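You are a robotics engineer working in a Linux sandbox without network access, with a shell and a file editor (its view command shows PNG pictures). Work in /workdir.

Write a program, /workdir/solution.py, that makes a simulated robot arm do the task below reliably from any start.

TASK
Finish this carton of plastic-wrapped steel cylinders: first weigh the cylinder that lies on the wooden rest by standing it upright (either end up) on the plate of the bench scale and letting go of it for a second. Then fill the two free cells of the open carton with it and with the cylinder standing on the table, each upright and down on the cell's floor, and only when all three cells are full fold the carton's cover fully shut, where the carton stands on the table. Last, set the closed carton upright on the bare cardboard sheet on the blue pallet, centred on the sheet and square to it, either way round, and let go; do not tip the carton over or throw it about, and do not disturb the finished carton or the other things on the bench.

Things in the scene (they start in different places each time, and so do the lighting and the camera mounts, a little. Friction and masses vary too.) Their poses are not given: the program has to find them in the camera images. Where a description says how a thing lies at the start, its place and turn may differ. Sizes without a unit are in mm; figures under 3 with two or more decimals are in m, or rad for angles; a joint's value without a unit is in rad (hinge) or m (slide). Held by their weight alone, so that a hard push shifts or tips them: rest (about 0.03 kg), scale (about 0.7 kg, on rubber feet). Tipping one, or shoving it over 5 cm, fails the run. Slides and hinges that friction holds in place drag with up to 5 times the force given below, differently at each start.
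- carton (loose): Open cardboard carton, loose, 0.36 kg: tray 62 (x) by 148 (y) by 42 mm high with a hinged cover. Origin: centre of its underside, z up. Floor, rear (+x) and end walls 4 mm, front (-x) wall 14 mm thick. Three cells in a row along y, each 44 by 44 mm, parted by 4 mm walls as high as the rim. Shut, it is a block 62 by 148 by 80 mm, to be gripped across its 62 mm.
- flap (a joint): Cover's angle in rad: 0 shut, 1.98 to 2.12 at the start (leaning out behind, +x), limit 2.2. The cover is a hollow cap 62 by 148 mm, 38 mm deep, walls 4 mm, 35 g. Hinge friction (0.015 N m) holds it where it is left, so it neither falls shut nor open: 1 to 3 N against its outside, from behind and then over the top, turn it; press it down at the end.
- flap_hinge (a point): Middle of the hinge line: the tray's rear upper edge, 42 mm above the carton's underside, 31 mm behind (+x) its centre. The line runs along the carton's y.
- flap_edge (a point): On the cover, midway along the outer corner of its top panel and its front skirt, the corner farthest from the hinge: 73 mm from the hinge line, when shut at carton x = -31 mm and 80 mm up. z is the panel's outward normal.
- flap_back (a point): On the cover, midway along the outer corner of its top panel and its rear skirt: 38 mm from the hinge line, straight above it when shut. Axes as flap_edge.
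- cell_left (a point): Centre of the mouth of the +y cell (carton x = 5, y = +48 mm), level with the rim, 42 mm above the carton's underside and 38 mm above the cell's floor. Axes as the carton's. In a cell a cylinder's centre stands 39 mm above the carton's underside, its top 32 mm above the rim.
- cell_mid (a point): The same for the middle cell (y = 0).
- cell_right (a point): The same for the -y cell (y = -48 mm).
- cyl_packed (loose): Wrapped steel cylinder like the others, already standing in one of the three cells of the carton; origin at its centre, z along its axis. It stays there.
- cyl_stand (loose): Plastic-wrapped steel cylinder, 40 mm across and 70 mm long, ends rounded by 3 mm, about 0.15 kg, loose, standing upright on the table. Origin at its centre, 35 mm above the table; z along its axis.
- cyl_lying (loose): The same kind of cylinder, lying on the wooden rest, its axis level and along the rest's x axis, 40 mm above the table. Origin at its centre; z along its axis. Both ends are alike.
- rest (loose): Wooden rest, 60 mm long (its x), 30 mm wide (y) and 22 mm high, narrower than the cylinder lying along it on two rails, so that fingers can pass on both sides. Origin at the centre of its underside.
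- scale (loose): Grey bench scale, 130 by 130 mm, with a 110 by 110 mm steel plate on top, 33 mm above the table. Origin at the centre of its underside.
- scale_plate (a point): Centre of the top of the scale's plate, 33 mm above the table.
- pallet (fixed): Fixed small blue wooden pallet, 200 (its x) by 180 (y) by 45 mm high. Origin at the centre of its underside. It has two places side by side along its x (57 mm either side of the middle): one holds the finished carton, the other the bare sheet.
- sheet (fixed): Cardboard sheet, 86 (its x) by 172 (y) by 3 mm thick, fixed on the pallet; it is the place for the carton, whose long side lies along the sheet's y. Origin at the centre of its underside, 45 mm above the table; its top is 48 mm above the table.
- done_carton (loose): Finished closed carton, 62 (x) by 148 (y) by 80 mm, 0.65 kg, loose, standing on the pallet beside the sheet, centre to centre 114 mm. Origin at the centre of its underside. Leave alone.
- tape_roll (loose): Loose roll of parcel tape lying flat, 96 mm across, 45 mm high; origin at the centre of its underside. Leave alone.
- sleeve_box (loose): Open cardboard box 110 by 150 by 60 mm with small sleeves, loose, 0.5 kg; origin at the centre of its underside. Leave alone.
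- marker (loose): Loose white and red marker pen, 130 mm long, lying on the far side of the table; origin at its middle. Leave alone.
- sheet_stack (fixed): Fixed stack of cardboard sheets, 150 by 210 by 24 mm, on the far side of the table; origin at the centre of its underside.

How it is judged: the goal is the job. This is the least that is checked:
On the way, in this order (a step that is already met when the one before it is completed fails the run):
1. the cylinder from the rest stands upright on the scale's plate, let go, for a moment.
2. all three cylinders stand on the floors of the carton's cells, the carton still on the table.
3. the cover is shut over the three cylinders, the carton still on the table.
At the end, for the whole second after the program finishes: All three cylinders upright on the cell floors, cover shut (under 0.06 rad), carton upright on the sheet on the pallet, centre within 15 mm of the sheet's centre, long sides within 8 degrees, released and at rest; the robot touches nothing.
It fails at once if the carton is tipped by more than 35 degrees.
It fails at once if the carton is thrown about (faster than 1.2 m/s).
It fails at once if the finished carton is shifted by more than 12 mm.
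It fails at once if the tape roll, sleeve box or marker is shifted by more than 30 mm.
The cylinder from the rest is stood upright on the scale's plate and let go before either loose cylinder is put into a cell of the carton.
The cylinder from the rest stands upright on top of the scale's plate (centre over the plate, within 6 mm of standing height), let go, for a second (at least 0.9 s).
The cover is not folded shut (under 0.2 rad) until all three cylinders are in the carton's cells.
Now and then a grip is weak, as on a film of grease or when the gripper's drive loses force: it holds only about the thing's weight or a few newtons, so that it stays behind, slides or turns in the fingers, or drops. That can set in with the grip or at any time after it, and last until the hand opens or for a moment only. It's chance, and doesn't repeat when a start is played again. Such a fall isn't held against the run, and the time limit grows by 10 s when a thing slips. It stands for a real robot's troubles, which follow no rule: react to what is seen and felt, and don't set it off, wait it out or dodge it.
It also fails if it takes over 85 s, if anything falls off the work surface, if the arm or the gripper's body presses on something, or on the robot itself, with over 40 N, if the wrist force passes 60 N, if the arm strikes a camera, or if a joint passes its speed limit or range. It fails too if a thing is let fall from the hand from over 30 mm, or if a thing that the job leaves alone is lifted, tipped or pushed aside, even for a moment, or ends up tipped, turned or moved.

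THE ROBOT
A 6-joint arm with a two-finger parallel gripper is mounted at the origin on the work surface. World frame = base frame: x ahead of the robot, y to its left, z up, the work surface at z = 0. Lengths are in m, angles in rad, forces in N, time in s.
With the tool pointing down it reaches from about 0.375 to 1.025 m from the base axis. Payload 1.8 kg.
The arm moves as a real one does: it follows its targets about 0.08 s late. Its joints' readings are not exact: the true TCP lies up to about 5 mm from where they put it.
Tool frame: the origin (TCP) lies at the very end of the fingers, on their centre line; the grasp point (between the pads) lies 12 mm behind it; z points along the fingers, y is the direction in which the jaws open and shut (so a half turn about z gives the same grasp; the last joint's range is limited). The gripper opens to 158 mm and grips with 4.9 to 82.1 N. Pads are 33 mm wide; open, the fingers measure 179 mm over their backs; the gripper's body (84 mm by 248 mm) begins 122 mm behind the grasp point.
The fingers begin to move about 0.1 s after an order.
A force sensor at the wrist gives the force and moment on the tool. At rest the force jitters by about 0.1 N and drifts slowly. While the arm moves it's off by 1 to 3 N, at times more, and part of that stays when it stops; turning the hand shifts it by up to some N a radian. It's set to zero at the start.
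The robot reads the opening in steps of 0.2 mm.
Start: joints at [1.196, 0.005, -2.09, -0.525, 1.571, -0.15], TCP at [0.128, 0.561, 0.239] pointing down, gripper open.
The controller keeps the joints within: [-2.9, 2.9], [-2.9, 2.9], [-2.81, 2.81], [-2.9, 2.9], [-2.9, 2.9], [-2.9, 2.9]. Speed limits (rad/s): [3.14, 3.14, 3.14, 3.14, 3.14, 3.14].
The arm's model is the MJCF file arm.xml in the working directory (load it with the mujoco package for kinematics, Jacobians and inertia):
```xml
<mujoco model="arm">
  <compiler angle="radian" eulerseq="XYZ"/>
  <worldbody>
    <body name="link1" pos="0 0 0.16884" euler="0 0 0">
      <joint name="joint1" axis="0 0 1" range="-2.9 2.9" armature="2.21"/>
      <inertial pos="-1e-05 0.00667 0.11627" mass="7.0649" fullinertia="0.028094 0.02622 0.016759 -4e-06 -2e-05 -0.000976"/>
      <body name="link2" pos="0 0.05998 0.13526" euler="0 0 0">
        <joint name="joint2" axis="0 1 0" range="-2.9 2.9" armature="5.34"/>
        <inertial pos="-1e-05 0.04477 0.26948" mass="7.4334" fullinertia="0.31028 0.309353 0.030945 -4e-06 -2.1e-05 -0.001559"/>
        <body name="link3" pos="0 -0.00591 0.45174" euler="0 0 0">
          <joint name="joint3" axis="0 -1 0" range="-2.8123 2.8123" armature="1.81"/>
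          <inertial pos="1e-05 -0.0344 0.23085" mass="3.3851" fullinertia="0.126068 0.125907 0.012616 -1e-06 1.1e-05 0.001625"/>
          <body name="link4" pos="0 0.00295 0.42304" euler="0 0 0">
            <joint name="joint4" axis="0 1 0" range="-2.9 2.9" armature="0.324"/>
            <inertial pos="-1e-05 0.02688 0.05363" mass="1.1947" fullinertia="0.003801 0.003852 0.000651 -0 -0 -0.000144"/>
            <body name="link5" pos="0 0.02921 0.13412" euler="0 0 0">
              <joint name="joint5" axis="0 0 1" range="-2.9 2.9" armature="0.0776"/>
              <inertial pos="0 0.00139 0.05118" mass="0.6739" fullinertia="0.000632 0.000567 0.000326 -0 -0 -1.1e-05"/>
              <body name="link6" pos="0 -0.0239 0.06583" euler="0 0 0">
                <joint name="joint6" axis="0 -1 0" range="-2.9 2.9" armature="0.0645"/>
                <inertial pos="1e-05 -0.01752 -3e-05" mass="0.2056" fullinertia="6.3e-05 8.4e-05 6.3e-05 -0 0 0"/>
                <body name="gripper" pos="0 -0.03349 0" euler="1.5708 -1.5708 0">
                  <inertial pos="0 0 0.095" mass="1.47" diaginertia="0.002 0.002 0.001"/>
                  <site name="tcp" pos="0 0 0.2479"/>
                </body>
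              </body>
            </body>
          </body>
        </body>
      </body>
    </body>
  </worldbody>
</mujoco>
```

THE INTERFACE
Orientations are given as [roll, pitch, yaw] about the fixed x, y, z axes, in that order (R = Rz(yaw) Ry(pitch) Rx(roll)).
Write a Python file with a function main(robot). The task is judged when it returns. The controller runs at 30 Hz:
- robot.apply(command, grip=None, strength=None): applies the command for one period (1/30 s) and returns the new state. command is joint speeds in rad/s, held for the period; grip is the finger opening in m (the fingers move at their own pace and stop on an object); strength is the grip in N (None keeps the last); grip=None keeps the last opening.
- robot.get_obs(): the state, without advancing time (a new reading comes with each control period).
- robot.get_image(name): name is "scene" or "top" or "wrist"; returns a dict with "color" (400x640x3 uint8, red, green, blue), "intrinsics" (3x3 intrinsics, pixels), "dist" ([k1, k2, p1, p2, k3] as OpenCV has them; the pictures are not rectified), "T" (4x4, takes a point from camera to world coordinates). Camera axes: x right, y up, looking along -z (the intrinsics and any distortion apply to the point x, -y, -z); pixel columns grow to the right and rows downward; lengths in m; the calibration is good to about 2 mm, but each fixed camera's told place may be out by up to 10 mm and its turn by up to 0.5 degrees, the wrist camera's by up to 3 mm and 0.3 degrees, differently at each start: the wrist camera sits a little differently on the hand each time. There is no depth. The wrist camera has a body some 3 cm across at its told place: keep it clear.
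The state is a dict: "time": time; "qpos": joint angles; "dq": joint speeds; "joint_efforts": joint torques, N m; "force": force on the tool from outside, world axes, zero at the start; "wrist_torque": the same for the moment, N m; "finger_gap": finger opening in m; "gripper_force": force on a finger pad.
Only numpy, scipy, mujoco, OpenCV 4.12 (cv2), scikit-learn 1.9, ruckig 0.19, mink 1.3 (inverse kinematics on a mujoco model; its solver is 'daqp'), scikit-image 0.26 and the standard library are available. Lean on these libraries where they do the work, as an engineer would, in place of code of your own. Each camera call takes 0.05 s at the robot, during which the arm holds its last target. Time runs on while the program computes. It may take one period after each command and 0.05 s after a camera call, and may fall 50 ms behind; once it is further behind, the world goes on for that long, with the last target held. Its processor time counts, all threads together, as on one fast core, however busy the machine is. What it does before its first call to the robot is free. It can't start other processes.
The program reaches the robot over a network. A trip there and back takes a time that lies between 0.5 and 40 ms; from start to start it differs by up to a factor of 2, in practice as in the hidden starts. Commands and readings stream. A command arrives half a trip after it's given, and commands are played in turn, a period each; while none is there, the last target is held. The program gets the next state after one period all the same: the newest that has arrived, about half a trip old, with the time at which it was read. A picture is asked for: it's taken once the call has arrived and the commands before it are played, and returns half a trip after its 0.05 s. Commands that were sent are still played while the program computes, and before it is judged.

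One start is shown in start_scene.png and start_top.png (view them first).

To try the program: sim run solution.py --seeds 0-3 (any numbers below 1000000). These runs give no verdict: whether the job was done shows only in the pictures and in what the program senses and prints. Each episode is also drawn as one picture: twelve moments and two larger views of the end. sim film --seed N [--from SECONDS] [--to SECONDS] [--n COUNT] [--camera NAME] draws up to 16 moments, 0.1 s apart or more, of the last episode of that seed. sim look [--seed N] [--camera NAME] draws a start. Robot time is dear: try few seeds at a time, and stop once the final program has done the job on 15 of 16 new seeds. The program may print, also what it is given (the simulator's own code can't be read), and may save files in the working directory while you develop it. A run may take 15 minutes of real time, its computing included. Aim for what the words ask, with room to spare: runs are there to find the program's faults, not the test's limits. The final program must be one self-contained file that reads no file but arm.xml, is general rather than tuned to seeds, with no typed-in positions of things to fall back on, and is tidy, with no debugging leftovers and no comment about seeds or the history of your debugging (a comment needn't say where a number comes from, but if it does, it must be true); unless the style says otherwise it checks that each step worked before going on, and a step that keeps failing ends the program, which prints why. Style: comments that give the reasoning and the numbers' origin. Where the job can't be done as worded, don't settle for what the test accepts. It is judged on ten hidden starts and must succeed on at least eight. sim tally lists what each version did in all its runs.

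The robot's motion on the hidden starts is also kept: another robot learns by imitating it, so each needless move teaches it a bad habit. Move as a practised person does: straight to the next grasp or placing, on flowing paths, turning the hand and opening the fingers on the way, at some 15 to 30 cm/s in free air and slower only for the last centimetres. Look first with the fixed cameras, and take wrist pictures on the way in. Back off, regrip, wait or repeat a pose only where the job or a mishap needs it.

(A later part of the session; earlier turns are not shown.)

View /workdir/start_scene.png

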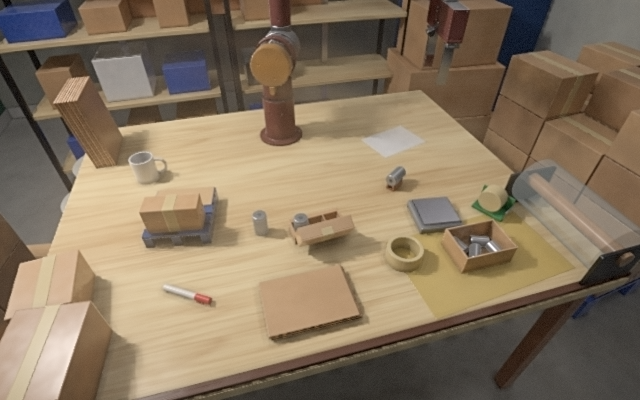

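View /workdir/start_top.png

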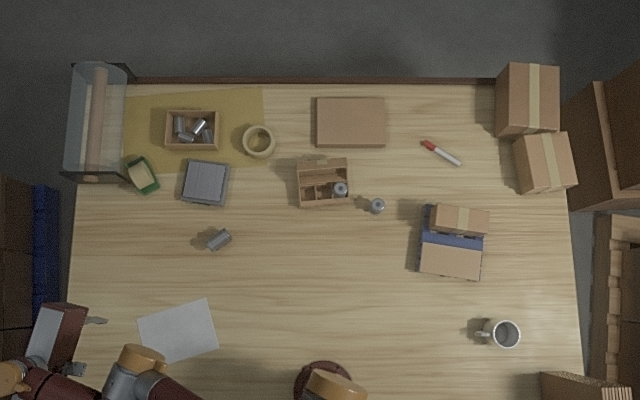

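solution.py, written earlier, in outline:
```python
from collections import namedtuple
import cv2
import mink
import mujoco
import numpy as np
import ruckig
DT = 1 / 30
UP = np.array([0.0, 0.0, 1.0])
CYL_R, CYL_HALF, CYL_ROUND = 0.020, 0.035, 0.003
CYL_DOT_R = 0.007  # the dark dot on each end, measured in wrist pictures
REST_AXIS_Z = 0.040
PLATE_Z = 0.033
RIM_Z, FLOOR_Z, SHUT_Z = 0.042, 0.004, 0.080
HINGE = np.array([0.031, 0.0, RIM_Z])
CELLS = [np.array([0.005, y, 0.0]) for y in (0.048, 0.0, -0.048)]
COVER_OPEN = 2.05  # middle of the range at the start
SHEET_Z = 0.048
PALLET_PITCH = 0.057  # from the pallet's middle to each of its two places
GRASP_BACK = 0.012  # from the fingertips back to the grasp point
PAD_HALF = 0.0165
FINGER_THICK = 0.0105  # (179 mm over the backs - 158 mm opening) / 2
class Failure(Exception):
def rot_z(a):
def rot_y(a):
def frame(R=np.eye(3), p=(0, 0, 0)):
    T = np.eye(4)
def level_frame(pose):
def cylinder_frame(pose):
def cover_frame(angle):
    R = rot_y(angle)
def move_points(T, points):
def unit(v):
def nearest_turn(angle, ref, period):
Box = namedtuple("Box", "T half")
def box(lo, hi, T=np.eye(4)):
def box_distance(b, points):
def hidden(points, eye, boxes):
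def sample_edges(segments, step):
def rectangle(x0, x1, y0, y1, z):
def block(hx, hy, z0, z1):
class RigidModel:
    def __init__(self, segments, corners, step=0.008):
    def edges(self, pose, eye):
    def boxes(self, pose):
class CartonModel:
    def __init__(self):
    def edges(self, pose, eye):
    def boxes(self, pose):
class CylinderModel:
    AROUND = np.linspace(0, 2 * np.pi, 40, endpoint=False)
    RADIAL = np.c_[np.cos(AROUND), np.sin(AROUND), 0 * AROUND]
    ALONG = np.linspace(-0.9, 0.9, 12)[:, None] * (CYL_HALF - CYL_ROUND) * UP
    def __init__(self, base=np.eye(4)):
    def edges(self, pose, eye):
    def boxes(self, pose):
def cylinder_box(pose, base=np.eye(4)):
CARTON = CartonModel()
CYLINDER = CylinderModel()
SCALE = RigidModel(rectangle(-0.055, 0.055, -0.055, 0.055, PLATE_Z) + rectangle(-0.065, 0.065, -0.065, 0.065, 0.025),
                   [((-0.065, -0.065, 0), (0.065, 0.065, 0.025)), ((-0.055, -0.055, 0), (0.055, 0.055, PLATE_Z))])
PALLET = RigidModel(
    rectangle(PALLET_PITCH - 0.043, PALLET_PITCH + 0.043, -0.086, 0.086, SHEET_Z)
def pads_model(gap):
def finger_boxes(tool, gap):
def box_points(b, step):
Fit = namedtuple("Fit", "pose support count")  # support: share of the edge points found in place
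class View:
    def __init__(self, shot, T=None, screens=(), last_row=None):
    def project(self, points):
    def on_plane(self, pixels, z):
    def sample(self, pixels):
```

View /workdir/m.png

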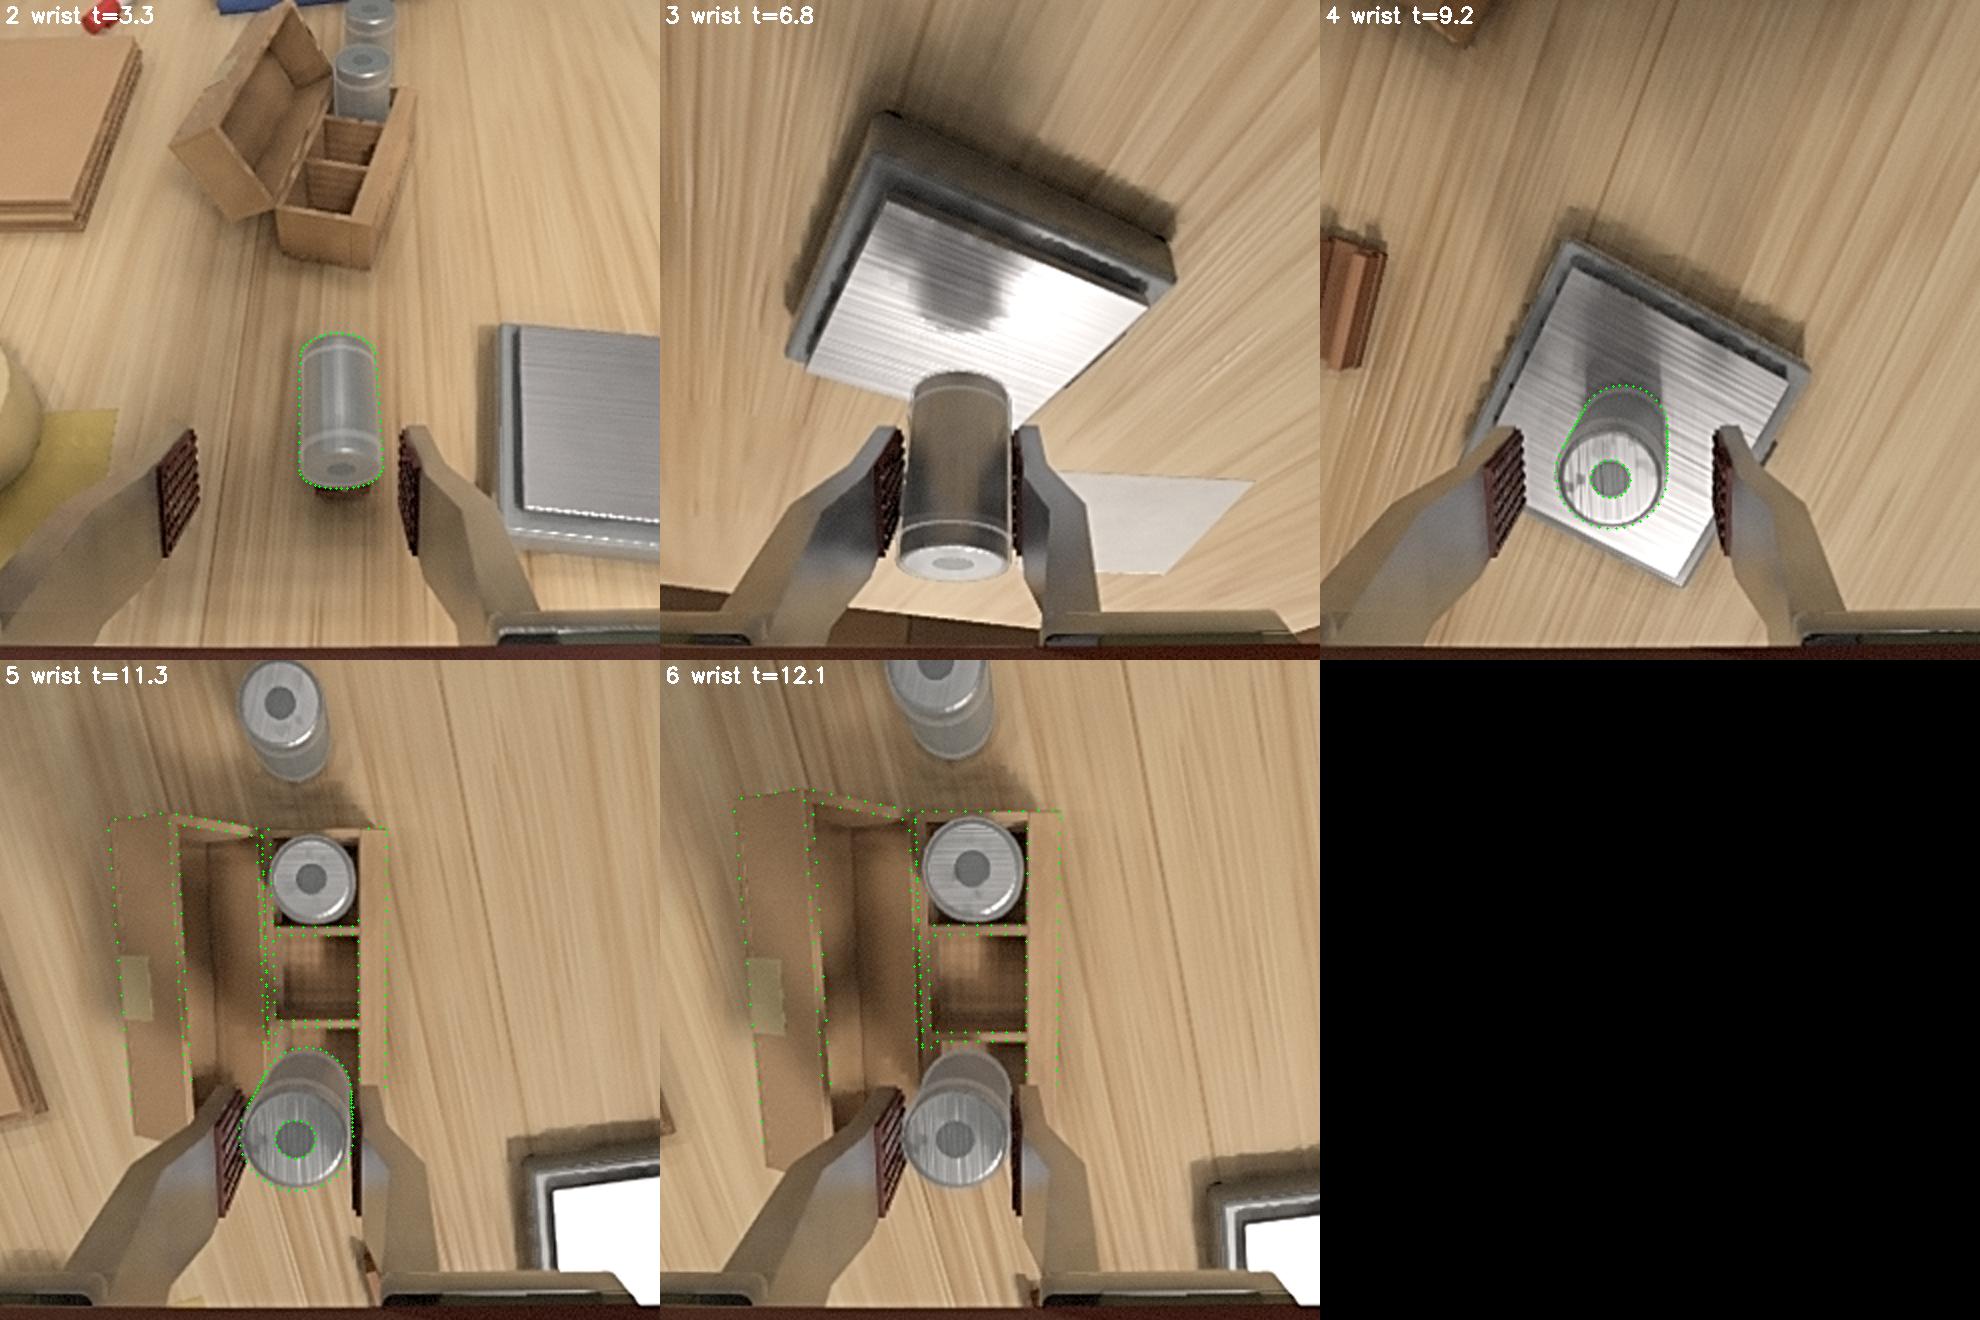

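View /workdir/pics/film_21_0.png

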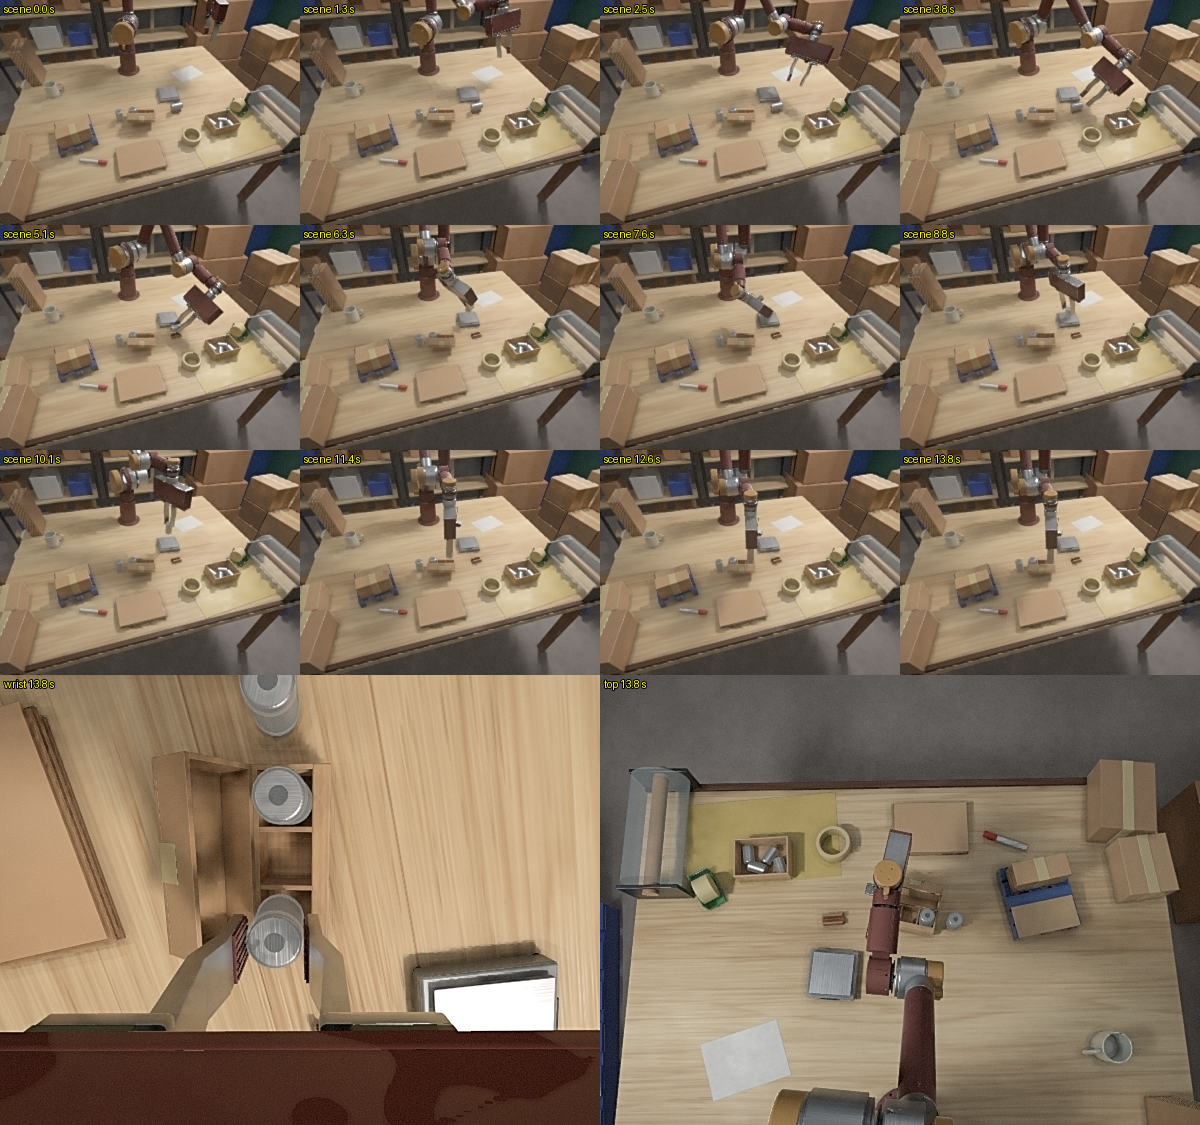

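```bash
cd /workdir; cat > joints.py <<'E'
import pickle,glob,sys
from solution import *
f=sys.argv[1] if len(sys.argv)>1 else sorted(glob.glob('data/run*'))[-1]
L=pickle.load(open(f,'rb'))
C=np.array([c for c,g,o in L['states']]);Q=np.array([o['qpos'] for c,g,o in L['states']]);E=np.array([o['joint_efforts'] for c,g,o in L['states']]);t=np.array([o['time'] for c,g,o in L['states']]);V=np.array([o['dq'] for c,g,o in L['states']])
T=Q[0]+np.cumsum(C,0)*DT
im=np.full((6*240,1800,3),255,np.uint8)
def pl(y,j,s,col):
  cv2.polylines(im,[np.int32(np.c_[np.arange(len(y))*1800/len(y),j*240+120-np.clip(y*s,-119,119)])],False,col,1,cv2.LINE_AA)
for j in range(6):
  best=min((np.std(np.interp(np.arange(len(T))-d,np.arange(len(T)),T[:,j])-Q[:,j]),d) for d in np.arange(0,6,.1));print(j,best)
  e=np.interp(np.arange(len(T))-best[1],np.arange(len(T)),T[:,j])-Q[:,j]
  pl(0*e,j,1,(0,0,0));pl(0*e+.005,j,8000,(200,200,200));pl(0*e-.005,j,8000,(200,200,200));pl(e,j,8000,(0,0,255));pl(C[:,j],j,100,(255,0,0));pl(E[:,j],j,100/np.abs(E[:,j]).max(),(0,160,0))
cv2.imwrite('m.png',im)
E
python joints.py
```

View /workdir/m.png

```text
0 (np.float64(0.0028736836174735225), np.float64(2.4000000000000004))
1 (np.float64(0.0023431801058823856), np.float64(2.4000000000000004))
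2 (np.float64(0.0027188842049423187), np.float64(2.3000000000000003))
3 (np.float64(0.0038182875843984455), np.float64(2.3000000000000003))
4 (np.float64(0.004305911178193676), np.float64(2.4000000000000004))
5 (np.float64(0.001717493122465713), np.float64(2.1))
```

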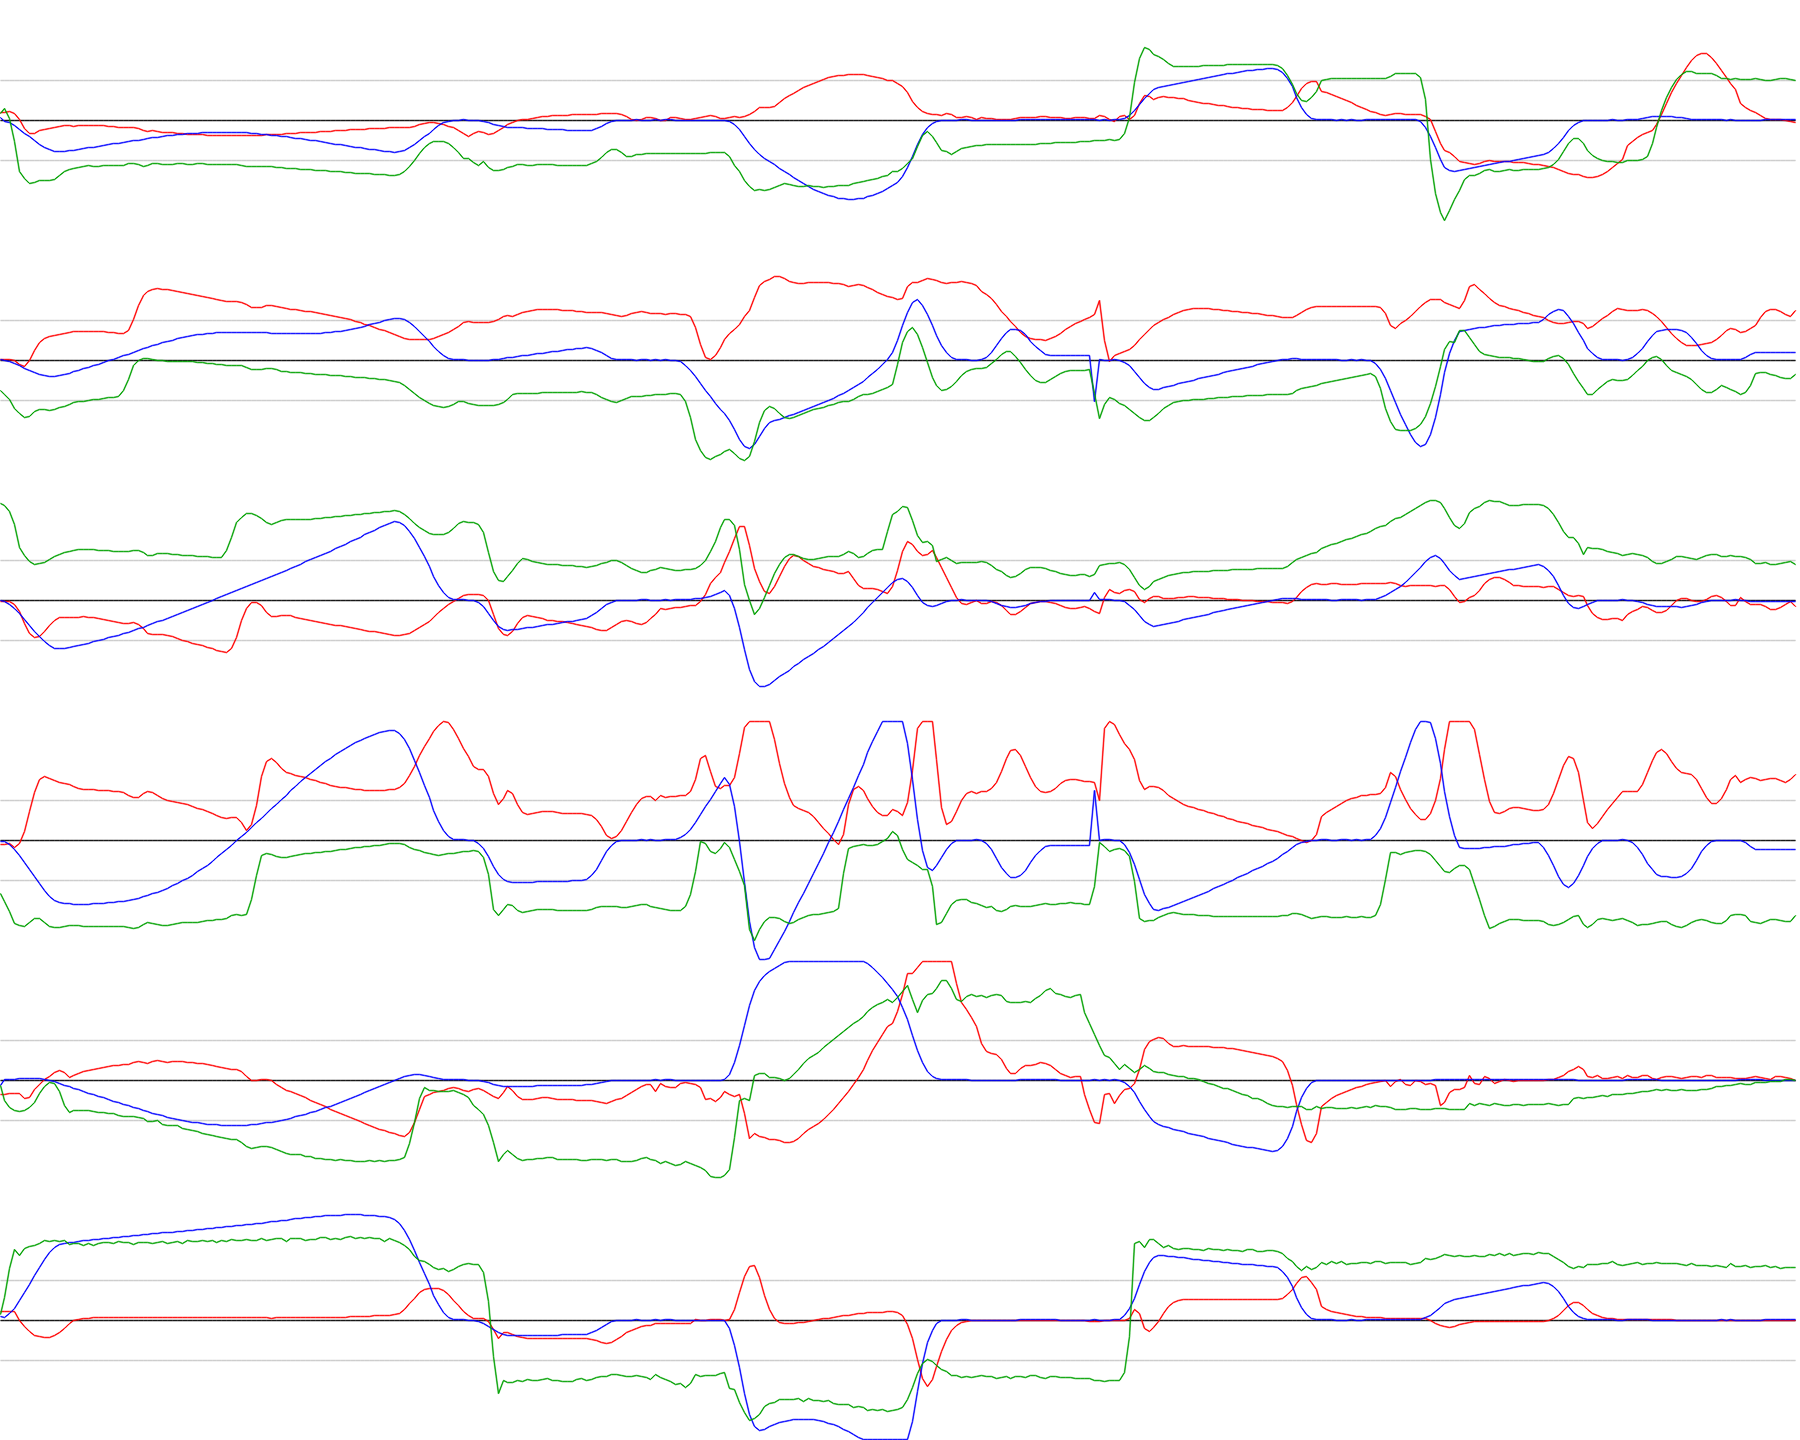

